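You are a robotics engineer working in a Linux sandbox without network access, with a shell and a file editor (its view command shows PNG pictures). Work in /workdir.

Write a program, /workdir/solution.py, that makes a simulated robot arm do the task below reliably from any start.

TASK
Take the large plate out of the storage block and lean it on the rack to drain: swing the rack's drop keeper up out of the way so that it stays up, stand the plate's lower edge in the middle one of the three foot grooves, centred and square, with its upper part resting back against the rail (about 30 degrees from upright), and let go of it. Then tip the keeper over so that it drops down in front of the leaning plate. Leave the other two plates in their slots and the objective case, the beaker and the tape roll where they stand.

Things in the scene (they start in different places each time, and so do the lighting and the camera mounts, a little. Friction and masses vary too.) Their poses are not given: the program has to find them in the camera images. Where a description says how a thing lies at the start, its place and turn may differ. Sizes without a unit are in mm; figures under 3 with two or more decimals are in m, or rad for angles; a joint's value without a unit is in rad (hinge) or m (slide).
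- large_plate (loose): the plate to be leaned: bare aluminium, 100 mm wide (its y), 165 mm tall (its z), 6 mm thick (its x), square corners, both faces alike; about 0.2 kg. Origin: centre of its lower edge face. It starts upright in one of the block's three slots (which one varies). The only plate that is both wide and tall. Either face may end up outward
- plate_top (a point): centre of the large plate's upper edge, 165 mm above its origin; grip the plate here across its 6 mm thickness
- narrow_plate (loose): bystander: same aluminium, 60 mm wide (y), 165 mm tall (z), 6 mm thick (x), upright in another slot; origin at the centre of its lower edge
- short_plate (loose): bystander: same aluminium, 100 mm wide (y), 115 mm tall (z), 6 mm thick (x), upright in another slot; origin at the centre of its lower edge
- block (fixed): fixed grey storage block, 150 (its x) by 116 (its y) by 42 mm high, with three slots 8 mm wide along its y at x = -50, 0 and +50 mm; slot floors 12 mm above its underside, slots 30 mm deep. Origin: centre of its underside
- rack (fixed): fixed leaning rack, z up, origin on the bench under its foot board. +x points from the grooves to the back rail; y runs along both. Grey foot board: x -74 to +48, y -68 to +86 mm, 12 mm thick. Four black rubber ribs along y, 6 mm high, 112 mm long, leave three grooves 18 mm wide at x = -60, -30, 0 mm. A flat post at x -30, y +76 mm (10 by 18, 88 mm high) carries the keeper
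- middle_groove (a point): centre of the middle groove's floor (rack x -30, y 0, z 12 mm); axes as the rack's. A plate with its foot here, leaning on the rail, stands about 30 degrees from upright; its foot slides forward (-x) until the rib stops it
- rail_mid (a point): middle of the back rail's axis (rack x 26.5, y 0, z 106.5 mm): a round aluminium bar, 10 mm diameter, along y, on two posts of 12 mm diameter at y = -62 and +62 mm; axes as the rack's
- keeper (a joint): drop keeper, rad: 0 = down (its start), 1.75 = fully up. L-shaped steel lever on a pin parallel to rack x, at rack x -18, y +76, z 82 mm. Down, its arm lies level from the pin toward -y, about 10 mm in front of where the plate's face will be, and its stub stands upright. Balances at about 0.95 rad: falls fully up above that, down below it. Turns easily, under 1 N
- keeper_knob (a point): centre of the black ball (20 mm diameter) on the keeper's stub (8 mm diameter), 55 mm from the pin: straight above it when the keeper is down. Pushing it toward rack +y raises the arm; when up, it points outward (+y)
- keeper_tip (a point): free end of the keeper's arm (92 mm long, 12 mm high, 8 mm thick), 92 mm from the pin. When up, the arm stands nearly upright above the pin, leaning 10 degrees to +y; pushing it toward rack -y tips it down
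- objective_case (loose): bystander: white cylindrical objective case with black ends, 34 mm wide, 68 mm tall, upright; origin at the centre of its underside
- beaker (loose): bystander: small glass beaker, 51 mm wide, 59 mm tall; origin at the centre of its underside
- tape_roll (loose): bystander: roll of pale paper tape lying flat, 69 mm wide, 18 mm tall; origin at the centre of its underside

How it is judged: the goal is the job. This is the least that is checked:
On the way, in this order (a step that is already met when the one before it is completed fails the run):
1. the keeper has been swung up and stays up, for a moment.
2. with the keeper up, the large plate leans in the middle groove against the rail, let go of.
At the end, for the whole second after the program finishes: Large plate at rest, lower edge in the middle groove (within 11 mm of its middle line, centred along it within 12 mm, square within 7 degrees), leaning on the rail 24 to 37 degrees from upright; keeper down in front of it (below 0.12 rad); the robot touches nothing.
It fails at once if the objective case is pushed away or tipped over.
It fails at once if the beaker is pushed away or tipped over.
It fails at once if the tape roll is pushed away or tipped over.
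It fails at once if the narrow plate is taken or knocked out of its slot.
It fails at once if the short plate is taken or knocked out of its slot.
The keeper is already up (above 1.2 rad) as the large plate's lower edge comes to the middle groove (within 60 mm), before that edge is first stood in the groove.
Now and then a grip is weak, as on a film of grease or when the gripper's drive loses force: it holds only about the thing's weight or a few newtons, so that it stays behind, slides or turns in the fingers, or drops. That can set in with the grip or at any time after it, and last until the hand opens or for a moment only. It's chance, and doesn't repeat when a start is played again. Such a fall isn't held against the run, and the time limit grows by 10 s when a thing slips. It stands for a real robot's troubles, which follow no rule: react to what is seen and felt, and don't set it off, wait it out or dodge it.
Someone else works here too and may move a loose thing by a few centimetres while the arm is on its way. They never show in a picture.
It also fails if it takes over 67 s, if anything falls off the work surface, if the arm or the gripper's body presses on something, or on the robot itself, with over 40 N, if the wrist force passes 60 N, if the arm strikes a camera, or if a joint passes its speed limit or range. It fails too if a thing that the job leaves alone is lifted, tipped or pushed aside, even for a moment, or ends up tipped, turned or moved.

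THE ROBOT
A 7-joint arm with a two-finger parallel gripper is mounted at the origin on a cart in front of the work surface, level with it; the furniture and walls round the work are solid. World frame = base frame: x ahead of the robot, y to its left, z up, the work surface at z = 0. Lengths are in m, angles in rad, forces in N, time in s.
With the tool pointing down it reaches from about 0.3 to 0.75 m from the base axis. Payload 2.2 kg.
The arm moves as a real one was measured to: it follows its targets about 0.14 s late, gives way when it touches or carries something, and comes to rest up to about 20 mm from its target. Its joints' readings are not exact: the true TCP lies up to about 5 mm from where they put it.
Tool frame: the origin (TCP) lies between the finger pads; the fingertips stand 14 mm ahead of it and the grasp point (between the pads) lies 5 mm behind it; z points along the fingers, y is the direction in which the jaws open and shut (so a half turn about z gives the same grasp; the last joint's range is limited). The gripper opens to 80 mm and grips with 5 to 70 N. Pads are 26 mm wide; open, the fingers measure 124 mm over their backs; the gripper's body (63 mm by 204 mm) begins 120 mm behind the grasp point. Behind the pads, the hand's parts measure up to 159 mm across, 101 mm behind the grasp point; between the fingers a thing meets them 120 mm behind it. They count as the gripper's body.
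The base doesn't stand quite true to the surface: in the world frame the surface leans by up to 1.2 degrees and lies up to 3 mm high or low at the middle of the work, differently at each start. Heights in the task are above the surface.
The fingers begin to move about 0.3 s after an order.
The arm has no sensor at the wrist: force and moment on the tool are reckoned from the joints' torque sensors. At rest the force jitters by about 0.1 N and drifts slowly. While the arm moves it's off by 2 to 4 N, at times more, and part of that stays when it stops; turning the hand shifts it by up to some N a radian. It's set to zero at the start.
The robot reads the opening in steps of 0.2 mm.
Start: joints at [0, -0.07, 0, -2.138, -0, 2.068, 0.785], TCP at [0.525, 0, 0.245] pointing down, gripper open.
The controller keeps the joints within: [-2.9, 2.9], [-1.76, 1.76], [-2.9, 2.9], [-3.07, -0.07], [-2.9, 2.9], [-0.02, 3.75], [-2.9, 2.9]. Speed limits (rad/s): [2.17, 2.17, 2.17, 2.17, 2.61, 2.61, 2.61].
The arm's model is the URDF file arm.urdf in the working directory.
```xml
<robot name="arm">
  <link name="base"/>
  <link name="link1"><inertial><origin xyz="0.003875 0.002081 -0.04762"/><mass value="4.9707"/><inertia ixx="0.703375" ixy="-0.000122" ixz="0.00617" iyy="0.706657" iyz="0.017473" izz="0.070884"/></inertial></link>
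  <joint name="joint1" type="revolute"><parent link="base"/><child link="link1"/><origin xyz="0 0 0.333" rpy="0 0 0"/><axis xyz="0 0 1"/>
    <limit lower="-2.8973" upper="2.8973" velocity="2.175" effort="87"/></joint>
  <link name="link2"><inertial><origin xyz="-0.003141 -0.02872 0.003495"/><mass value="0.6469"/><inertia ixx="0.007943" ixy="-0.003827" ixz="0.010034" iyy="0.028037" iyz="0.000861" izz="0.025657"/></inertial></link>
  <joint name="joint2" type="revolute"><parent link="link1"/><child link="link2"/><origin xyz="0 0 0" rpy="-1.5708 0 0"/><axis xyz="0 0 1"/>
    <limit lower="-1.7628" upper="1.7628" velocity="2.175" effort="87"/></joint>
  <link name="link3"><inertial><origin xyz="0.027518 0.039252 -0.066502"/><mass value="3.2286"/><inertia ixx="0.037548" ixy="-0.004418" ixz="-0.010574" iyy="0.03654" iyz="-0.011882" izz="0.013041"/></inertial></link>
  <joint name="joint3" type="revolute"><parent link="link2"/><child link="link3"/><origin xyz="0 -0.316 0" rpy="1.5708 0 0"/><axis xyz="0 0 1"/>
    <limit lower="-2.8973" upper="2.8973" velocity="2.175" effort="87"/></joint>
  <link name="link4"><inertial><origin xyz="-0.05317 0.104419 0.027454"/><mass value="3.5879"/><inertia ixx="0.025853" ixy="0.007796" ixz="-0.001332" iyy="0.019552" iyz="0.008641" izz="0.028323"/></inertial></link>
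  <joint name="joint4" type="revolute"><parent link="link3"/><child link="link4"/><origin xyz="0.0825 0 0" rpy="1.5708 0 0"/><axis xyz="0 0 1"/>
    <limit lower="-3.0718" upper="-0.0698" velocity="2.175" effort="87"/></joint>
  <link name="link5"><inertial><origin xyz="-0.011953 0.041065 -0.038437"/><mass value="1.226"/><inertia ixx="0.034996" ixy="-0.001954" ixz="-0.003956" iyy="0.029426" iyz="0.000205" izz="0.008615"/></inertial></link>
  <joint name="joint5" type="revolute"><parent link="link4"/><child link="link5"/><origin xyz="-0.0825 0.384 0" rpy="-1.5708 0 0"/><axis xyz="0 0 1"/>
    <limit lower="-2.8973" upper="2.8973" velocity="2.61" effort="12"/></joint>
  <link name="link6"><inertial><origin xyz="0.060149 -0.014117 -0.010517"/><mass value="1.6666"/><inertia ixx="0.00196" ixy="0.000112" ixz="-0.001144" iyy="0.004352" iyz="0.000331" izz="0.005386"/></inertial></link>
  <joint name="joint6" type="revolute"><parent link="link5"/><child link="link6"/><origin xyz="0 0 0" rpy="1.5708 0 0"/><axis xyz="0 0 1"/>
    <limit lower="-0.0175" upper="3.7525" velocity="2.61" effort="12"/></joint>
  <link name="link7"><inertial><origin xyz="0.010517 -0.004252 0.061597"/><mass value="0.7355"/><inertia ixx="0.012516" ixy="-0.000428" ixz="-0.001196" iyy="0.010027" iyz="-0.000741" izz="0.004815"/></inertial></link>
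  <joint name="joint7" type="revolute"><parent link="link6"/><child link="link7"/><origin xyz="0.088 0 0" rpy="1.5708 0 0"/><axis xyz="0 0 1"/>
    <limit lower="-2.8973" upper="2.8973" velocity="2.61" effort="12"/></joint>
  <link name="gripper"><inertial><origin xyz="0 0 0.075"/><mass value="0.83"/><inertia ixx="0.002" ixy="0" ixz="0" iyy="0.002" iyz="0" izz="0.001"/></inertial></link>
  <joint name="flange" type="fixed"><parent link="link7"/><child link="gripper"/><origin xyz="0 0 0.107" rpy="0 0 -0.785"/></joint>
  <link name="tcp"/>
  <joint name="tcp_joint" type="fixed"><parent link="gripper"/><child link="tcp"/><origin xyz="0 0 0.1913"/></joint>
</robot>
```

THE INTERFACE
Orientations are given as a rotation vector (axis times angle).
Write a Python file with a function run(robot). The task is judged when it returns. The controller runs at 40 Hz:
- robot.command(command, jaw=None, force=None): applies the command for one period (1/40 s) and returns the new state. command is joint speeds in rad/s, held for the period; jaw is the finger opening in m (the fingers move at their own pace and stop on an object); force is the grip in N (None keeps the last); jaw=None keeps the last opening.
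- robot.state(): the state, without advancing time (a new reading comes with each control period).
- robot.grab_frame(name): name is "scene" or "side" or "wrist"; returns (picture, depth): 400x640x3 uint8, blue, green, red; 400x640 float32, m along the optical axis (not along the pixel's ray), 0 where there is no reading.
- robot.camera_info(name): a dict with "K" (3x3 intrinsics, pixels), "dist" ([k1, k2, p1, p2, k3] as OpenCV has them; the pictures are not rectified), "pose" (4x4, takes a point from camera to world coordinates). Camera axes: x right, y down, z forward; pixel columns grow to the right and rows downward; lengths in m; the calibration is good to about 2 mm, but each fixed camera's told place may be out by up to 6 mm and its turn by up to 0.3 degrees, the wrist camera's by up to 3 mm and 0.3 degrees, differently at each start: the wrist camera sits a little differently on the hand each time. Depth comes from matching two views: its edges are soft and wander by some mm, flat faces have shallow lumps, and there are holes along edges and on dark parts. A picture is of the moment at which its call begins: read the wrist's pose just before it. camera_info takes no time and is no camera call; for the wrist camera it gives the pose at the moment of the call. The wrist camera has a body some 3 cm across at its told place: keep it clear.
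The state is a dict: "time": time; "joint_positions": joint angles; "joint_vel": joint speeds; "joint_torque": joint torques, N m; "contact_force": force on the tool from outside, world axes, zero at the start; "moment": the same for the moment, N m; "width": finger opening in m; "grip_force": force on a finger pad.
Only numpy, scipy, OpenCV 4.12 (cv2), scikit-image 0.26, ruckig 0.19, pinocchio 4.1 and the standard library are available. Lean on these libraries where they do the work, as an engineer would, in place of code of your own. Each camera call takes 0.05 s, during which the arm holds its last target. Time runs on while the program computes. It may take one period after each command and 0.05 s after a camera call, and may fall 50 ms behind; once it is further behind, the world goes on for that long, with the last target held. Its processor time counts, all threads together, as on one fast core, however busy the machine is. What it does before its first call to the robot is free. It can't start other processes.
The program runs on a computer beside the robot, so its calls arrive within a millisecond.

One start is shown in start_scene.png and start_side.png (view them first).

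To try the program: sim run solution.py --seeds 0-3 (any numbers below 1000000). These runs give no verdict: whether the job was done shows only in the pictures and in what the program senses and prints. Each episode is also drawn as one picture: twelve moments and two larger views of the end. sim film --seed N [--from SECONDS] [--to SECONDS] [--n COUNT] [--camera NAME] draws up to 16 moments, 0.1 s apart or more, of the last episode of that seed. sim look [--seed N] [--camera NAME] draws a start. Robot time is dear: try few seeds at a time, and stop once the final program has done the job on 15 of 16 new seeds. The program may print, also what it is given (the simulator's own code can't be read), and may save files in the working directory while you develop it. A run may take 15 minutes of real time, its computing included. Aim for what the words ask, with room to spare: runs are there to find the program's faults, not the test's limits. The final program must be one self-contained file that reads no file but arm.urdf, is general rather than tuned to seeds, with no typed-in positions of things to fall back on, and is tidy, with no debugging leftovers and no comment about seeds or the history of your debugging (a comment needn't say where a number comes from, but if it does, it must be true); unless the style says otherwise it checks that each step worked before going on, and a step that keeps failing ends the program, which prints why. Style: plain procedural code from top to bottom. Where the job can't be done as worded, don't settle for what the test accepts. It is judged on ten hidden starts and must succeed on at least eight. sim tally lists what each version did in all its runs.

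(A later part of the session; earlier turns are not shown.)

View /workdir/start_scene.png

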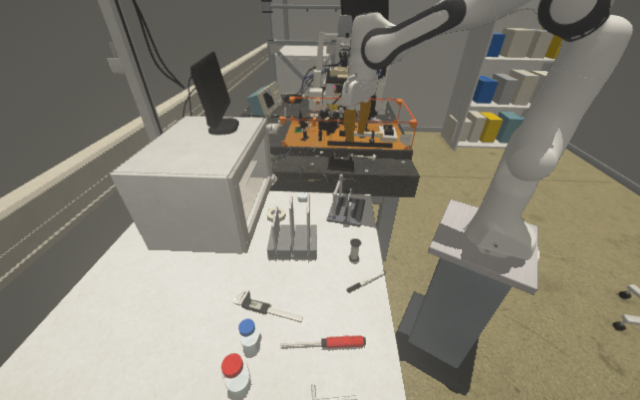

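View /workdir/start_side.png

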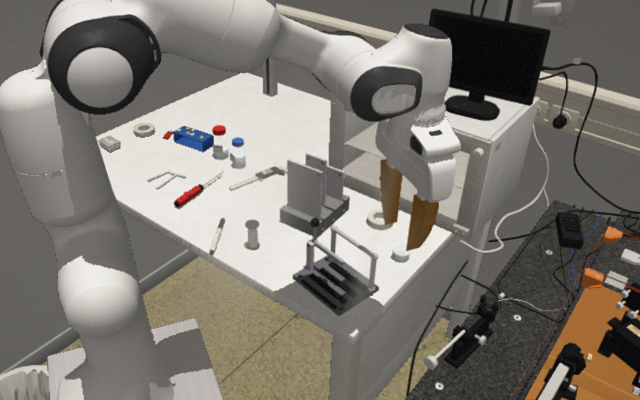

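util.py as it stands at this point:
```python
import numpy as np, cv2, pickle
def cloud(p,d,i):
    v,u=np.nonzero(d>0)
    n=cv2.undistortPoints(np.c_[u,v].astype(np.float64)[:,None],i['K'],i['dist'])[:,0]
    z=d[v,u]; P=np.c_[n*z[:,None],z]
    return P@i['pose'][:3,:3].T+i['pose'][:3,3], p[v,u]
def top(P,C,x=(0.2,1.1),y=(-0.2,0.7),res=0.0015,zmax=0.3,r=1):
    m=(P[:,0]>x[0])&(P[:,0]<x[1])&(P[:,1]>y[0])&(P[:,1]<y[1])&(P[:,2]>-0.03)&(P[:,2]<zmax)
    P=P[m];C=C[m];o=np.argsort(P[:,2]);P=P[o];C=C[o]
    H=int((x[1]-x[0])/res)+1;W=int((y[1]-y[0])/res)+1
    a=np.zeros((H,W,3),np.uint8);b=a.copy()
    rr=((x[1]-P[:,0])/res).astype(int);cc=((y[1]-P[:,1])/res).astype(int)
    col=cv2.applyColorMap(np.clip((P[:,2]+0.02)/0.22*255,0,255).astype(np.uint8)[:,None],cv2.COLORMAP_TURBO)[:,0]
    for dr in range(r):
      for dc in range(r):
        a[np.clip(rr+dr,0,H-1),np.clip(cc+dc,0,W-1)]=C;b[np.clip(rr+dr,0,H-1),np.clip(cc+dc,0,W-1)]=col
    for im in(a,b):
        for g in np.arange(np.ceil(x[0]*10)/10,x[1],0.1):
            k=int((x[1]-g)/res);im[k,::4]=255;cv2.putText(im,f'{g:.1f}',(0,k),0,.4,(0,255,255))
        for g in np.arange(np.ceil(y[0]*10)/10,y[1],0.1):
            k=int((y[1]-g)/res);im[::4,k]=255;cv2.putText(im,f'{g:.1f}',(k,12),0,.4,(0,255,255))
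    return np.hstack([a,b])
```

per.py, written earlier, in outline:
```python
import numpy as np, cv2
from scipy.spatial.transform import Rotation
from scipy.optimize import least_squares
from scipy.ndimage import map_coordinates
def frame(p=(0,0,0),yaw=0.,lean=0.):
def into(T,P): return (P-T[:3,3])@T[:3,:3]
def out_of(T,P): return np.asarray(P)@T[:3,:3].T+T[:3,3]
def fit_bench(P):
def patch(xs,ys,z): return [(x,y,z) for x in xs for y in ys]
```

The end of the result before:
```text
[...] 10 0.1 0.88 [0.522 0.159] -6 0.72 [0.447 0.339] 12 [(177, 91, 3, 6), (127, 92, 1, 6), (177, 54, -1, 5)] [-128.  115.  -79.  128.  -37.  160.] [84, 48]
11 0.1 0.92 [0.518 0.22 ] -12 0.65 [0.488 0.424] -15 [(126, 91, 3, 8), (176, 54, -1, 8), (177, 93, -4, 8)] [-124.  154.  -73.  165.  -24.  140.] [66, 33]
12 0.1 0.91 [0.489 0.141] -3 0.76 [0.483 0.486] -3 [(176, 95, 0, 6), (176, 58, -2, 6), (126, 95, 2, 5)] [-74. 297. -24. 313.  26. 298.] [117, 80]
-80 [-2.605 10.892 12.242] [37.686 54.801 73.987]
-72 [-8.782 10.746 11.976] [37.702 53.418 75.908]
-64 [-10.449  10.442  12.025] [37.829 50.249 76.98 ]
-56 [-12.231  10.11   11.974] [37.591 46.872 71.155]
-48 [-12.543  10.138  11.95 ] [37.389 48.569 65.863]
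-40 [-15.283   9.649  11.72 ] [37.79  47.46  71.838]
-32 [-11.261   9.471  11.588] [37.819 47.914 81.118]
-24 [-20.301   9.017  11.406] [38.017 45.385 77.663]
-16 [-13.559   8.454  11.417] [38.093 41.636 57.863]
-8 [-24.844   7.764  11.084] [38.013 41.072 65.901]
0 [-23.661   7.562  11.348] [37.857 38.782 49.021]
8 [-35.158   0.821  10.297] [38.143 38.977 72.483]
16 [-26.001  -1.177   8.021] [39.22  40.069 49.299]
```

```bash
cd /workdir; cat > t2.py <<'E'
from util import *;from per import *
np.set_printoptions(precision=3,suppress=True,linewidth=160)
ims=[]
for k,w in ((1,'w2'),(2,'w2'),(0,'w2'),(2,'side'),(2,'scene')):
    o=pickle.load(open(f'd/cap{k}.pkl','rb'));B=fit_bench(cloud(*o['w0'])[0]);P,C=cloud(*o[w]);P=into(B,P)
    Q=into(frame((.6,.51,0),np.radians(30)),P)
    m=(Q[:,0]>-.04)&(Q[:,0]<.15)&(Q[:,1]<.02)&(Q[:,1]>-.45)&(Q[:,2]>.19)&(Q[:,2]<.33)
    print(k,w,m.sum())
    for y in np.arange(-.45,.02,.05):
        a=Q[m&(Q[:,1]>y)&(Q[:,1]<y+.05)]
        if len(a)>20:print('  ',round(y,2),np.percentile(a[:,0],[1,10]),np.percentile(a[:,2],[50,90,99]))
o=pickle.load(open('d/cap2.pkl','rb'))
cv2.imwrite('pics/t.png',np.hstack([cv2.resize(o['side1'][0][:300,280:580],None,fx=3,fy=3,interpolation=cv2.INTER_CUBIC),cv2.resize(o['scene1'][0][:300,150:450],None,fx=3,fy=3,interpolation=cv2.INTER_CUBIC)]))
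E
python3 t2.py
```

View /workdir/pics/t.png

```text
1 w2 1690
   -0.1 [0.008 0.009] [0.251 0.258 0.261]
   -0.05 [0.007 0.008] [0.224 0.261 0.267]
2 w2 2381
   -0.1 [0.009 0.009] [0.253 0.26  0.263]
   -0.05 [0.009 0.009] [0.233 0.265 0.271]
0 w2 1867
   -0.1 [0.01  0.011] [0.249 0.253 0.256]
   -0.05 [0.009 0.009] [0.226 0.257 0.263]
2 side 3683
   -0.45 [-0.004  0.008] [0.259 0.293 0.295]
   -0.4 [-0.017  0.008] [0.294 0.303 0.308]
   -0.35 [0.01  0.043] [0.3   0.306 0.329]
   -0.3 [0.06  0.083] [0.304 0.309 0.318]
   -0.05 [-0.011  0.003] [0.222 0.257 0.275]
   -0.0 [0.013 0.017] [0.235 0.257 0.271]
2 scene 5384
   -0.45 [0.001 0.006] [0.261 0.277 0.278]
   -0.4 [0.006 0.013] [0.277 0.281 0.296]
   -0.35 [0.014 0.015] [0.279 0.294 0.3  ]
   -0.3 [0.011 0.015] [0.282 0.292 0.324]
   -0.25 [0.01  0.012] [0.279 0.281 0.323]
   -0.2 [0.01  0.012] [0.28  0.282 0.321]
   -0.15 [0.01  0.012] [0.28  0.282 0.283]
   -0.1 [0.011 0.013] [0.28  0.282 0.283]
   -0.05 [0.009 0.011] [0.28  0.282 0.284]
   -0.0 [0.013 0.024] [0.242 0.278 0.283]
```

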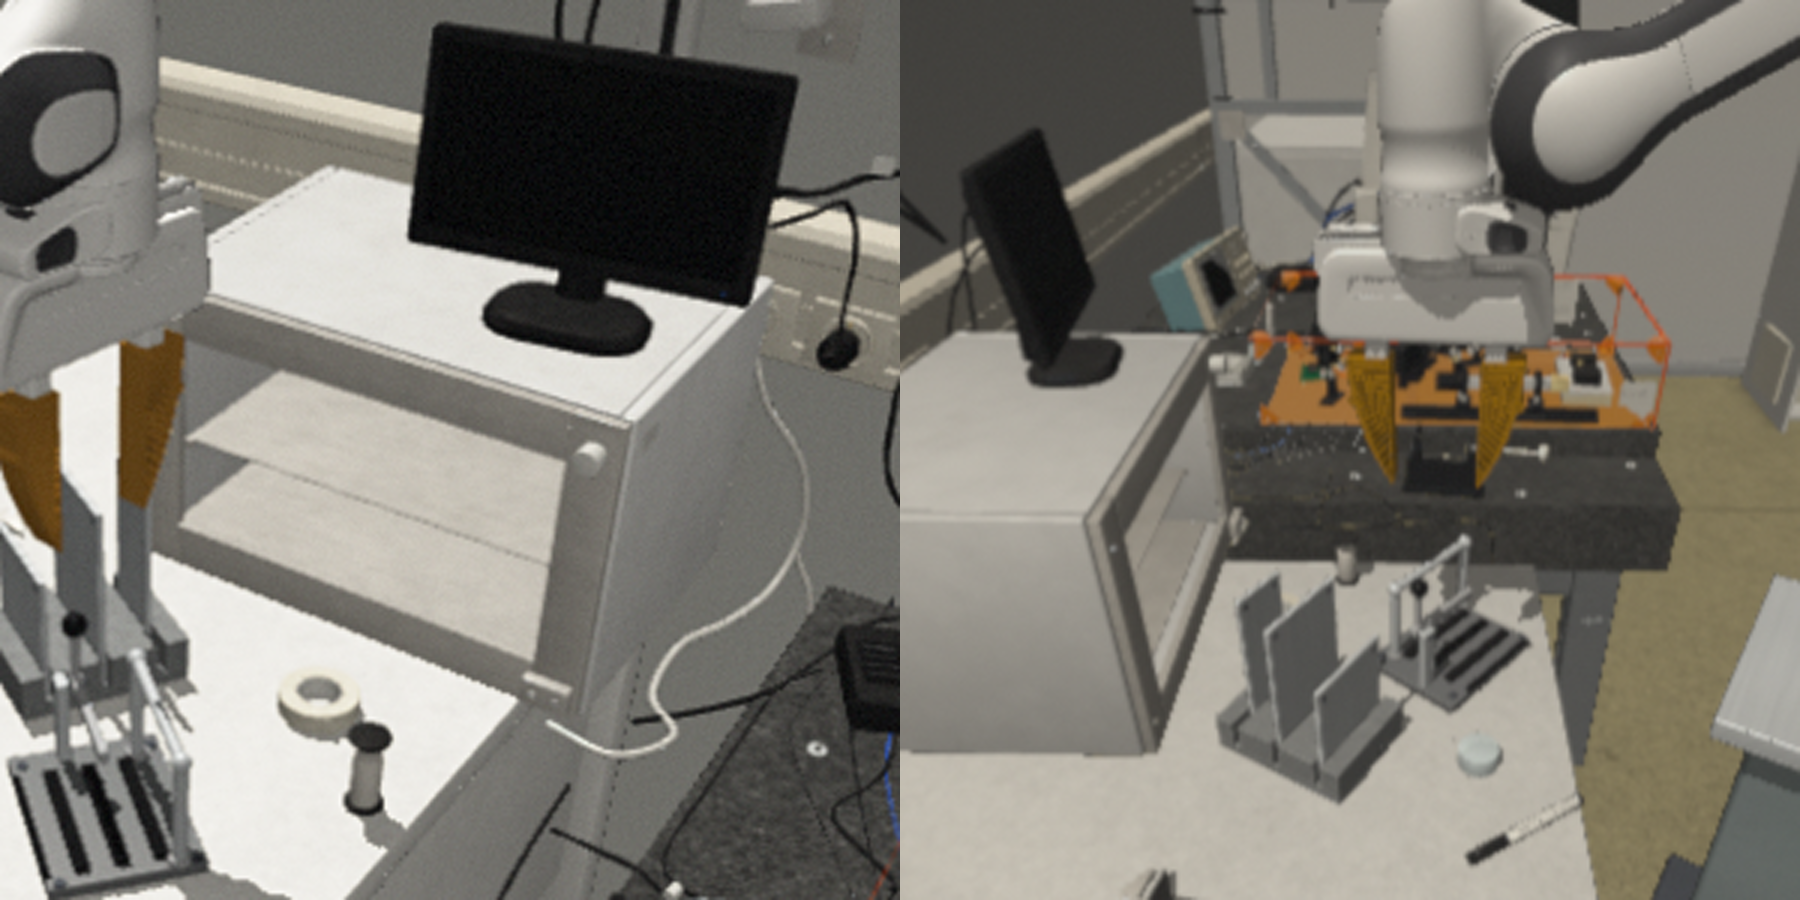

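```bash
cd /workdir; cat > solution.py <<'E'
"""Lean the large plate on the draining rack and drop the keeper in front of it.

Everything is measured with the wrist camera. Poses are 4x4 matrices, lengths in m.
"""
from collections import deque
from types import SimpleNamespace

import cv2
import numpy as np
import pinocchio as pin
from scipy.ndimage import map_coordinates
from scipy.optimize import least_squares
from scipy.spatial.transform import Rotation

MODEL = pin.buildModelFromUrdf("arm.urdf")
DATA = MODEL.createData()
TCP = MODEL.getFrameId("tcp")

DT = 1 / 40
LAG_STEPS = 6                   # periods by which the arm trails its target
KP, KI = 1.2, 5.0               # outer loop on the joint readings
TRIES = 3

FINGERTIP = 0.014               # ahead of the TCP
PLATE_WIDTH, PLATE_HEIGHT, PLATE_THICKNESS = 0.100, 0.165, 0.006
SLOTS = (-0.05, 0.0, 0.05)
SLOT_FLOOR = 0.012
GROOVE_X, BOARD_TOP, RIB_TOP = -0.030, 0.012, 0.018
PIN = np.array([-0.018, 0.076, 0.082])

SURVEY = (0.41, 0.32, 0.38)     # TCP place from which the camera overlooks the bench
GRIP_DEPTH = 0.014              # TCP below the plate's upper edge
GRIP_FORCE = 50.0
JAW_OPEN, JAW_PICK, JAW_PUSH = 0.080, 0.036, 0.005
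CARRY_HEIGHT = 0.195            # the plate's foot passes over the other plates and the keeper
SET_DOWN_LEAN = np.radians(12)  # enough to fall toward the rail; keeps the hand off the furniture
FOOT_X = GROOVE_X - 0.001

# The hand pointing down, jaws along a thing's x, camera on its +y side.
HAND = np.array([[0, 1, 0, 0], [1, 0, 0, 0], [0, 0, -1, 0], [0, 0, 0, 1.0]])


class Failed(Exception):
    """A step that cannot be completed."""


# ---------------------------------------------------------------- geometry

def frame(place=(0, 0, 0), yaw=0.0, lean=0.0):
    pose = np.eye(4)
    pose[:3, :3] = Rotation.from_euler("ZY", [yaw, lean]).as_matrix()
    pose[:3, 3] = place
    return pose


def into(pose, points):
    return (np.asarray(points) - pose[:3, 3]) @ pose[:3, :3]


def out_of(pose, points):
    return np.asarray(points) @ pose[:3, :3].T + pose[:3, 3]


def inside(points, low, high):
    return points[np.all((points > low) & (points < high), axis=1)]


def fit_linear(inputs, values, tolerances, keep=None):
    """values = inputs @ slopes + offset, dropping outliers; returns ([*slopes, offset], inliers)."""
    design = np.c_[inputs, np.ones(len(values))]
    keep = np.ones(len(values), bool) if keep is None else keep
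    for tolerance in tolerances:
        fit = np.linalg.lstsq(design[keep], values[keep], rcond=None)[0]
        keep = abs(design @ fit - values) < tolerance
    return fit, keep


def fingertips_at(base, x, y, z):
    """Pose of the upright hand with its fingertips at a point of the base frame."""
    return base @ frame((x, y, z + FINGERTIP)) @ HAND


# ---------------------------------------------------------------- motion

def tcp_pose(q):
    pin.framesForwardKinematics(MODEL, DATA, q)
    return DATA.oMf[TCP].homogeneous.copy()


def pose_error(goal, pose):
    return np.r_[goal[:3, 3] - pose[:3, 3], pin.log3(goal[:3, :3] @ pose[:3, :3].T)]


def solve_ik(goal, q):
    """Joints for a goal close to q, with the elbow drawn toward upright."""
    for _ in range(2):
        error = pose_error(goal, tcp_pose(q))
        jacobian = pin.computeFrameJacobian(MODEL, DATA, q, TCP, pin.LOCAL_WORLD_ALIGNED)
        inverse = jacobian.T @ np.linalg.inv(jacobian @ jacobian.T + 1e-4 * np.eye(6))
        drift = -0.02 * q[2] * np.eye(7)[2]
        q = q + drift + inverse @ (error - jacobian @ drift)
    if np.any(q < MODEL.lowerPositionLimit + 0.1) or np.any(q > MODEL.upperPositionLimit - 0.1):
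        raise Failed("a pose lies outside the joints' range")
    return q


def start_arm(robot):
    state = robot.state()
    q = state["joint_positions"].copy()
    return SimpleNamespace(robot=robot, state=state, pose=tcp_pose(q), target=q.copy(),
                           wanted=deque([q] * LAG_STEPS, LAG_STEPS), integral=np.zeros(7),
                           camera_shift=0.0)


def step(arm, pose, jaw=None, integrate=True):
    """One control period toward pose. The integral is held in contact, so that the arm gives way."""
    arm.pose = pose
    arm.wanted.append(solve_ik(pose, arm.wanted[-1]))
    error = arm.wanted[0] - arm.state["joint_positions"]
    if integrate:
        arm.integral = np.clip(arm.integral + KI * DT * error, -0.07, 0.07)
    speed = (arm.wanted[-1] + KP * error + arm.integral - arm.target) / DT
    speed = np.clip(speed, -0.8 * MODEL.velocityLimit, 0.8 * MODEL.velocityLimit)
    arm.target += speed * DT
    arm.state = arm.robot.command(speed, jaw=jaw, force=GRIP_FORCE)


def wait(arm, seconds, jaw=None, integrate=True):
    for _ in range(round(seconds / DT)):
        step(arm, arm.pose, jaw, integrate)


def measured_pose(arm):
    return tcp_pose(arm.state["joint_positions"])


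def settle(arm, tolerance=0.002, seconds=0.8):
    """Wait until the arm is still and near its goal."""
    wait(arm, LAG_STEPS * DT)
    for _ in range(round(seconds / DT)):
        error = pose_error(arm.pose, measured_pose(arm))
        if (np.linalg.norm(error[:3]) < tolerance and np.linalg.norm(error[3:]) < 6 * tolerance
                and abs(arm.state["joint_vel"]).max() < 0.03):
            return
        step(arm, arm.pose)


def move(arm, goal, speed=0.25, jaw=None, integrate=True, stop_force=None):
    """Straight, smooth move at a mean speed. Returns False if an upward force stopped it."""
    start = arm.pose
    change = pose_error(goal, start)
    distance, turn = np.linalg.norm(change[:3]), np.linalg.norm(change[3:])
    seconds = max(distance / speed, turn / 1.0, 1.8 * np.sqrt(distance), 0.9 * np.sqrt(turn), 0.2)
    force_before = arm.state["contact_force"].copy()
    for t in np.linspace(0, 1, round(seconds / DT) + 1)[1:]:
        share = t ** 3 * (10 - 15 * t + 6 * t * t)
        pose = np.eye(4)
        pose[:3, :3] = pin.exp3(share * change[3:]) @ start[:3, :3]
        pose[:3, 3] = start[:3, 3] + share * change[:3]
        step(arm, pose, jaw, integrate)
        force = arm.state["contact_force"] - force_before
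        if stop_force and force[2] > stop_force:
            return False
        if np.linalg.norm(force) > 30:
            raise Failed("the arm ran into something")
    return True


def raised(pose, height):
    return frame((0, 0, height)) @ pose


# ---------------------------------------------------------------- seeing

def look(arm):
    """A wrist picture with its points in the world and in the hand's frame."""
    arm.state = arm.robot.state()
    hand = measured_pose(arm)
    info = arm.robot.camera_info("wrist")
    picture, depth = arm.robot.grab_frame("wrist")
    mount = frame((0, arm.camera_shift, 0)) @ np.linalg.inv(hand) @ info["pose"]
    rows, columns = np.nonzero((depth > 0) & (depth < 0.9))
    pixels = np.c_[columns, rows].astype(np.float32)[:, None]
    rays = cv2.undistortPoints(pixels, info["K"], info["dist"])[:, 0]
    in_hand = out_of(mount, np.c_[rays, np.ones(len(rays))] * depth[rows, columns, None])
    fingers = (abs(in_hand[:, 0]) < 0.018) & (in_hand[:, 2] < FINGERTIP + 0.006) \
        & (abs(in_hand[:, 1]) > arm.state["width"] / 2 - 0.005)
    return SimpleNamespace(picture=picture, depth=depth, K=info["K"], dist=info["dist"],
                           camera=hand @ mount, hand=hand, in_hand=in_hand,
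                           points=out_of(hand, in_hand[~fingers]))


def calibrate_camera(arm):
    """Correct the camera's told place along the jaws: the open pads lie evenly about the TCP."""
    points = look(arm).in_hand
    half = arm.state["width"] / 2
    pads = [inside(points, (-0.008, y - 0.008, -0.06), (0.005, y + 0.008, -0.005))
            for y in (-half, half)]
    if min(map(len, pads)) < 100:
        raise Failed("the wrist camera does not see the fingers")
    arm.camera_shift -= np.mean([np.median(pad[:, 1]) for pad in pads])


def find_bench(view):
    points = inside(view.points[::11], (-0.8, -0.8, -0.02), (0.8, 0.8, 0.02))
    (dx, dy, height), _ = fit_linear(points[:, :2], points[:, 2],
                                     (0.012, 0.008, 0.005, 0.003, 0.002, 0.002))
    bench = frame((0, 0, height))
    bench[:3, :3] = Rotation.align_vectors([[-dx, -dy, 1]], [[0, 0, 1]])[0].as_matrix()
    return bench


def grid(xs, ys, z):
    return [(x / 1000, y / 1000, z / 1000) for x in xs for y in ys]


# Heights seen from above, in mm: rail, keeper arm, knob, board, and the bench around it.
RACK_SHAPE = np.array(
    grid([26.5], range(-60, 61, 10), 111) + grid([-18], range(-10, 61, 10), 88)
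    + grid([-20, -18, -16], [76], 146) + grid([-64, -45, 0, 40], range(-58, 77, 33), 14)
    + grid([-84, 58], range(-60, 81, 46), 0) + grid([-60, -12, 35], [-78, 96], 0))
# The block's top between its slots, and the bench around it.
BLOCK_SHAPE = np.array(
    grid([-68, -33, -17, 17, 33, 68], range(-50, 51, 25), 42)
    + grid([-85, 85], range(-50, 51, 25), 0) + grid(range(-68, 69, 27), [-68, 68], 0))


def find_shape(view, bench, shape, yaws):
    """Slide and turn a shape over the height map; returns the best pose, or None if it fits badly."""
    cell, margin = 0.003, 45
    points = inside(into(bench, view.points), (-0.8, -0.8, -0.01), (0.8, 0.8, 0.2))
    corner = points[:, :2].min(0) - margin * cell
    cells = ((points[:, :2] - corner) / cell).astype(int)
    heights = np.full(cells.max(0) + margin + 1, -1.0)
    np.maximum.at(heights, tuple(cells.T), points[:, 2])
    votes = {z: np.where(heights < -0.5, 1, 3 * (abs(heights - z) < 0.007)).astype(np.uint8)
             for z in set(shape[:, 2])}
    rows, columns = np.array(heights.shape) - 2 * margin
    best_score, best_pose = 0.55 * 3 * len(shape), None
    for yaw in np.radians(yaws):
        offsets = np.rint(out_of(frame(yaw=yaw), shape)[:, :2] / cell).astype(int) + margin
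        score = sum(votes[z][i:i + rows, j:j + columns] for (i, j), z in zip(offsets, shape[:, 2]))
        score = cv2.GaussianBlur(score.astype(np.float32), (3, 3), 0)
        peak = np.unravel_index(score.argmax(), score.shape)
        if score[peak] > best_score:
            place = corner + (np.array(peak) + margin + 0.5) * cell
            best_score, best_pose = score[peak], bench @ frame((*place, 0), yaw)
    return best_pose


def refine_rack(view, rack):
    """Set the rack's height from the bench around it and fit its dark edges in the picture."""
    around = inside(into(rack, view.points[::5]), (-0.14, -0.14, -0.007), (0.12, 0.14, 0.007))
    rack = rack @ frame((0, 0, np.median(around[:, 2])))
    # Each sample: x, y, the direction from dark to light, and the step's lower and upper height.
    samples = [(x + side * 0.006, y, side, 0, BOARD_TOP, RIB_TOP)
               for x in (-0.045, -0.015) for side in (-1, 1) for y in np.linspace(-0.05, 0.05, 26)]
    samples += [(x, y, side, 0, BOARD_TOP, RIB_TOP)
                for x, side in ((-0.069, 1), (0.009, -1)) for y in np.linspace(-0.05, 0.05, 26)]
    samples += [(x + dx, side * 0.056, 0, side, BOARD_TOP, RIB_TOP)
                for x in (-0.045, -0.015) for dx in (-0.003, 0, 0.003) for side in (-1, 1)]
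    samples += [(x, y, 0, side, 0, BOARD_TOP)
                for y, side in ((-0.068, -1), (0.086, 1)) for x in np.linspace(-0.06, 0.035, 16)]
    samples = np.array(samples)
    normals = samples[:, 2:4]
    levers = samples[:, 0] * normals[:, 1] - samples[:, 1] * normals[:, 0]
    design = np.c_[normals, levers]
    light = np.log(cv2.cvtColor(view.picture, cv2.COLOR_BGR2GRAY).astype(np.float32) + 8)
    light = cv2.GaussianBlur(light, (0, 0), 0.8)

    for reach in (0.007, 0.003):
        to_camera = np.linalg.inv(view.camera) @ rack
        eye = into(rack, view.camera[:3, 3])
        side_seen = np.sum((eye[:2] - samples[:, :2]) * normals, axis=1) > 0
        edges = np.c_[samples[:, :2], np.where(side_seen, samples[:, 4], samples[:, 5])]
        offsets = np.linspace(-reach, reach, 57)
        probes = edges[:, None] + offsets[:, None] * np.c_[normals, np.zeros(len(edges))][:, None]
        probes = out_of(to_camera, probes)
        pixels = cv2.projectPoints(probes.reshape(-1, 3), np.zeros(3), np.zeros(3),
                                   view.K, view.dist)[0].reshape(len(edges), -1, 2)
        where = [pixels[..., 1], pixels[..., 0]]
        slopes = np.gradient(map_coordinates(light, where, order=1), offsets, axis=1)
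        depths = map_coordinates(view.depth, where, order=0)
        hidden = np.any((depths > 0) & (depths < probes[..., 2] - 0.02), axis=1)
        peaks = np.clip(slopes - 0.6 * slopes.max(1, keepdims=True), 1e-9, None)
        found = peaks @ offsets / peaks.sum(1)
        use = ~hidden & (slopes.max(1) > 60)
        if use.sum() < 40:
            return None
        fit = least_squares(lambda p: design[use] @ p - found[use], np.zeros(3),
                            loss="cauchy", f_scale=reach / 6)
        rack = rack @ frame((fit.x[0], fit.x[1], 0), fit.x[2])
    agree = abs(fit.fun) < 0.001
    if agree.sum() < 35 or abs(normals[use][agree, 1]).sum() < 4:
        return None
    return rack


def keeper_angle(view, rack):
    """The keeper's angle from the outer part of its arm, or None if that is not seen."""
    points = inside(into(rack, view.points) - PIN, (-0.006, -0.1, -0.005), (0.006, 0.035, 0.1))
    points = points[abs(np.hypot(points[:, 1], points[:, 2]) - 0.083) < 0.012]
    if len(points) < 15:
        return None
    angle = np.median(np.arctan2(points[:, 2], -points[:, 1]))
    return angle - 0.006 / 0.083 * np.cos(angle)        # the camera sees the arm's upper side


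def upper_edge(view, guess):
    """The upper edge of a standing plate near a guess of it: (pose of its centre, length) or None."""
    points = inside(into(guess, view.points), (-0.02, -0.12, -0.02), (0.02, 0.12, 0.02))
    if len(points) < 60:
        return None
    points = points[points[:, 2] > np.percentile(points[:, 2], 90) - 0.004]
    (slope, x), keep = fit_linear(points[:, 1], points[:, 0], (0.008, 0.005, 0.005))
    if keep.sum() < 40:
        return None
    first, last = np.percentile(points[keep, 1], [0.5, 99.5])
    y = (first + last) / 2
    place = (x + slope * y, y, np.median(points[keep, 2]))
    return guess @ frame(place, -np.arctan(slope)), last - first


def large_plate_in_block(view, block):
    """Pose of the large plate's upper edge if it stands in a slot, else None."""
    for x in SLOTS:
        edge = upper_edge(view, block @ frame((x, 0, SLOT_FLOOR + PLATE_HEIGHT)))
        if edge and edge[1] > 0.8 * PLATE_WIDTH:
            return edge[0]
    return None


def plate_in_hand(view):
    """Pose of the plate's origin in the hand's frame, from the upper corner next to the camera."""
    points = inside(view.in_hand, (0.018, -0.0025, -0.05), (0.1, 0.0025, 0.03))
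    if len(points) < 60:
        return None
    near_pads = points[:, 0] < np.percentile(points[:, 0], 50)
    (slope, z), keep = fit_linear(points[:, 0], points[:, 2], (0.002, 0.001, 0.001), near_pads)
    if keep.sum() < 60:
        return None
    x = np.percentile(points[keep, 0], 99.5)
    corner = frame((x, 0, z + slope * x), lean=-np.arctan(slope))
    return corner @ frame((-PLATE_WIDTH / 2, 0, PLATE_HEIGHT)) @ HAND


def plate_on_rack(view, rack):
    """Pose of the origin of a plate that leans on the rack, in the rack's frame, or None."""
    points = inside(into(rack, view.points[::2]), (-0.08, -0.09, 0.03), (0.09, 0.09, 0.19))
    best = np.zeros(len(points), bool)
    for lean in np.radians(np.arange(10, 56, 2)):
        across = points[:, 0] * np.cos(lean) - points[:, 2] * np.sin(lean)
        counts, borders = np.histogram(across, np.arange(-0.15, 0.05, 0.002))
        near = abs(across - borders[counts.argmax()] - 0.001) < 0.004
        if near.sum() > best.sum():
            best = near
    if best.sum() < 1500:
        return None
    (dy, dz, x), keep = fit_linear(points[:, 1:], points[:, 0], (0.005, 0.003, 0.003), best)
    yaw = -np.arctan(dy)
    face = frame((x + dz * BOARD_TOP, 0, BOARD_TOP), yaw, np.arctan(dz * np.cos(yaw)))
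    on_face = into(face, points[keep])
    left, right = np.percentile(on_face[:, 1], [2, 98])
    return face @ frame((PLATE_THICKNESS / 2, (left + right) / 2, 0))


# ---------------------------------------------------------------- steps

def survey(arm):
    """Find the rack, the block and the large plate's upper edge from above."""
    for extra in (0.0, 0.04, 0.08):
        move(arm, frame(np.add(SURVEY, (-extra, 0, extra)), -np.pi / 2) @ HAND, 0.3)
        settle(arm, 0.01)
        view = look(arm)
        bench = find_bench(view)
        rack = find_shape(view, bench, RACK_SHAPE, range(-180, 180, 3))
        block = find_shape(view, bench, BLOCK_SHAPE, range(-90, 90, 3))
        top = None if block is None else large_plate_in_block(view, block)
        if rack is not None and top is not None:
            return rack, block, top
    raise Failed("the rack or the large plate was not found")


def look_over_rack(arm, rack):
    move(arm, fingertips_at(rack, GROOVE_X, -0.01, 0.21), jaw=JAW_PUSH)
    settle(arm, 0.004)
    return look(arm)


def measure_rack(arm, rack):
    for _ in range(TRIES):
        refined = refine_rack(look_over_rack(arm, rack), rack)
        if refined is not None:
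            return refined
    raise Failed("the rack's ribs could not be made out")


def raise_keeper(arm, rack):
    """Push the knob past the balance with the edge of the nearly shut fingers."""
    for attempt in range(TRIES):
        more = 0.003 * attempt
        if move(arm, fingertips_at(rack, PIN[0], 0.040, 0.120), 0.15, stop_force=10):
            move(arm, fingertips_at(rack, PIN[0], 0.107 + more, 0.105 - more), 0.06)
            wait(arm, 0.3)
        move(arm, raised(arm.pose, 0.09), 0.15)
        angle = keeper_angle(look_over_rack(arm, rack), rack)
        if angle is not None and angle > 1.5:
            return
    raise Failed("the keeper does not stay up")


def grip_plate(arm, top):
    """Come down on the plate's upper edge and shut the fingers on it. True if they hold it."""
    for _ in range(TRIES + 1):
        move(arm, fingertips_at(top, 0, 0, 0.025), jaw=JAW_PICK)
        settle(arm)
        edge = upper_edge(look(arm), top)
        if edge is None or edge[1] < 0.8 * PLATE_WIDTH:
            return False
        shift = np.linalg.norm(into(top, edge[0][:3, 3]))
        top = edge[0]
        if shift < 0.008:
            break
    if not move(arm, top @ frame((0, 0, -GRIP_DEPTH)) @ HAND, 0.06, stop_force=8):
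        return False
    settle(arm, 0.001)
    wait(arm, 0.9, jaw=0.0, integrate=False)
    return abs(arm.state["width"] - PLATE_THICKNESS) < 0.003


def let_go(arm):
    wait(arm, 0.7, jaw=JAW_PICK, integrate=False)
    move(arm, arm.pose @ frame((0, 0, -0.06)), 0.15)


def take_plate(arm, top):
    """Grip the plate and lift it clear. Returns its pose in the hand, or None if it stayed behind."""
    if not grip_plate(arm, top):
        return None
    gripped = plate_in_hand(look(arm))
    start = arm.pose
    move(arm, start @ frame((0, 0, -0.018)), 0.04)
    wait(arm, 0.2)
    held = plate_in_hand(look(arm))
    if gripped is None or held is None or held[2, 3] > gripped[2, 3] + 0.003:
        return None
    move(arm, start @ frame((0, 0, SLOT_FLOOR - CARRY_HEIGHT)), 0.15)
    return plate_in_hand(look(arm))


def lean_plate(arm, rack, held):
    """Stand the plate's foot in the middle groove, then open so that it sinks onto the rail."""
    def foot_at(z, lean):
        return rack @ frame((FOOT_X, 0, z), lean=lean) @ np.linalg.inv(held)

    for z, lean in ((CARRY_HEIGHT, 0), (RIB_TOP + 0.015, SET_DOWN_LEAN)):
        move(arm, foot_at(z, lean), 0.17)
        settle(arm, 0.005)
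        view = look(arm)
        held = plate_in_hand(view)
        if held is None:
            return
    refined = refine_rack(view, rack)
    rack = rack if refined is None else refined
    move(arm, foot_at(RIB_TOP + 0.005, SET_DOWN_LEAN), 0.04)
    settle(arm, 0.001)
    move(arm, foot_at(BOARD_TOP - 0.003, SET_DOWN_LEAN), 0.012, stop_force=4)
    wait(arm, 0.65, jaw=JAW_OPEN, integrate=False)
    move(arm, fingertips_at(rack, 0.024, 0, 0.133), 0.025)
    wait(arm, 0.3)
    move(arm, raised(arm.pose, 0.06), 0.12)


def leans_well(plate):
    if plate is None:
        return False
    yaw, lean, _ = np.degrees(Rotation.from_matrix(plate[:3, :3]).as_euler("ZYX"))
    return (abs(plate[0, 3] - GROOVE_X) < 0.010 and abs(plate[1, 3]) < 0.009
            and abs(yaw) < 5 and 25 < lean < 36)


def drop_keeper(arm, rack):
    """Sweep the raised arm's end past the balance, and see that it lies level."""
    for attempt in range(TRIES):
        move(arm, fingertips_at(rack, PIN[0], 0.120, 0.200), jaw=JAW_PUSH)
        if move(arm, fingertips_at(rack, PIN[0], 0.120, 0.154), 0.08, stop_force=8):
            move(arm, fingertips_at(rack, PIN[0], 0.022, 0.138 - 0.004 * attempt), 0.07)
            wait(arm, 0.3)
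        move(arm, raised(arm.pose, 0.06), 0.15)
        view = look_over_rack(arm, rack)
        angle = keeper_angle(view, rack)
        if angle is not None and angle < 0.1:
            return view
    raise Failed("the keeper does not drop")


def do_job(arm):
    calibrate_camera(arm)
    rack, block, top = survey(arm)
    rack = measure_rack(arm, rack)
    raise_keeper(arm, rack)
    for _ in range(TRIES):
        held = take_plate(arm, top)
        if held is not None:
            break
        let_go(arm)
    else:
        raise Failed("the plate could not be taken")
    lean_plate(arm, rack, held)
    if not leans_well(plate_on_rack(look_over_rack(arm, rack), rack)):
        raise Failed("the plate does not lean in the middle groove")
    view = drop_keeper(arm, rack)
    if not leans_well(plate_on_rack(view, rack)):
        raise Failed("the plate moved when the keeper dropped")


def run(robot):
    try:
        do_job(start_arm(robot))
        print("Done: the plate leans in the middle groove and the keeper is down.")
    except Failed as reason:
        print(f"Stopped: {reason}.")
E
cat > dbg_tail.py <<'E'

# ---- logging wrapper (development only)
import pickle, os
np.set_printoptions(precision=1,suppress=True,linewidth=170)
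_L=SimpleNamespace(views=[],log=[],arm=None,rack=None,calls=[])
def _fmt(r):
    if isinstance(r,np.ndarray) and r.shape==(4,4): return f"{r[:3,3]*1e3}{Rotation.from_matrix(r[:3,:3]).as_euler('ZYX',degrees=True)}"
    if isinstance(r,tuple): return ' '.join(map(_fmt,r))
    if isinstance(r,float): return f'{r:.3f}'
    return '' if isinstance(r,SimpleNamespace) else str(r)
def _wrap(n):
    f=globals()[n]
    def g(*a,**k):
        r=f(*a,**k)
        if n=='refine_rack' and r is not None: _L.rack=r
        _L.calls.append((n,len(_L.views)-1,[x for x in a if isinstance(x,np.ndarray)],r if not isinstance(r,SimpleNamespace) else None))
        x=''
        if n=='calibrate_camera': x=f'{_L.arm.camera_shift*1e3:.1f}'
        print(f"{_L.arm.state['time']:.1f} v{len(_L.views)-1} {n} {_fmt(r)} {x}");return r
    globals()[n]=g
for _n in "calibrate_camera survey refine_rack keeper_angle upper_edge plate_in_hand plate_on_rack grip_plate lean_plate".split(): _wrap(_n)
_look=look;_step=step;_run=run
def look(arm):
    _L.arm=arm;v=_look(arm);_L.views.append(dict(t=arm.state['time'],picture=v.picture,depth=v.depth,K=v.K,dist=v.dist,camera=v.camera,hand=v.hand,width=arm.state['width']));return v
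def step(arm,*a,**k):
    _step(arm,*a,**k);_L.log.append((arm.state,arm.pose,measured_pose(arm)))
def run(robot):
    try:_run(robot)
    finally: pickle.dump(dict(views=_L.views,log=_L.log,rack=_L.rack,calls=_L.calls),open('/workdir/d/last.pkl','wb'))
E
cat > go.sh <<'E'
#!/bin/bash
cd /workdir; cat solution.py dbg_tail.py > dbg.py
for s in "$@"; do sim run dbg.py --seeds $s; mv d/last.pkl d/r$s.pkl; done
E
chmod +x go.sh; ./go.sh 1
```

```text
seed 1: ran (31.29 s, 0.17 s of it while the program computed)
  peaks (forces smoothed over 0.04 s; joint_speed as a share of its limit): {'wrist_N': 5.7, 'joint_speed': 0.81}
  printed:
    0.0 v0 calibrate_camera None 1.6
    2.2 v1 upper_edge [454.2 365.5 177.2][7.2 0.7 0.2] 0.093 
    2.2 v1 survey [560.5 166.5   0.1][30.   0.5  0.5] [500.5 376.5   1.4][6.  0.7 0.2] [454.2 365.5 177.2][7.2 0.7 0.2] 
    5.4 v2 refine_rack [561.8 158.9  -0.1][28.   0.6  0.5] 
    9.6 v3 keeper_angle 1.761 
    11.6 v4 upper_edge [454.8 363.6 178.3][6.5 0.7 0.2] 0.096 
    14.4 v4 grip_plate True 
    14.4 v5 plate_in_hand [-24.2   0.  145.6][ 90.   0. 172.] 
    15.1 v6 plate_in_hand [-14.9   0.  148.2][ 90.    0.  175.3] 
    16.2 v7 plate_in_hand [-30.9   0.  143.6][ 90.    0.  169.6] 
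    18.6 v8 plate_in_hand [ -3.9   0.  150.4][ 90.    0.  179.3] 
    19.8 v9 plate_in_hand [-18.4   0.  147.4][ 90.    0.  174.1] 
    19.8 v9 refine_rack [562. 159.  -0.][28.   0.6  0.5] 
    24.1 v9 lean_plate None 
    25.4 v10 plate_on_rack [-38.6   7.8  10.5][-0.1 30.4  0. ] 
    29.9 v11 keeper_angle -0.010 
    29.9 v11 plate_on_rack [-38.8   7.7  10.5][-0.2 30.4  0. ] 
    Done: the plate leans in the middle groove and the keeper is down.
seed 1 drawn, picture: /workdir/pics/film_15_1.png
1 run
```

View /workdir/pics/film_15_1.png

```bash
cd /workdir; cat > sheet.py <<'E'
import sys,pickle,cv2,numpy as np
o=pickle.load(open(f'd/r{sys.argv[1]}.pkl','rb'));ims=[]
for k in sys.argv[2:]:
    v=o['views'][int(k.rstrip('d'))]
    if k.endswith('d'):
        im=cv2.applyColorMap(np.clip((v['depth']-.1)/.35*255,0,255).astype(np.uint8),cv2.COLORMAP_TURBO);im[v['depth']==0]=0
    else: im=v['picture'].copy()
    cv2.putText(im,k,(5,20),0,.7,(0,0,255),2);ims.append(im)
while len(ims)%3: ims.append(ims[0]*0)
cv2.imwrite('pics/t.png',np.vstack([np.hstack(ims[i:i+3]) for i in range(0,len(ims),3)]))
E
python3 sheet.py 1 2 3 4 5 7 7d 9 9d 10
```

View /workdir/pics/t.png

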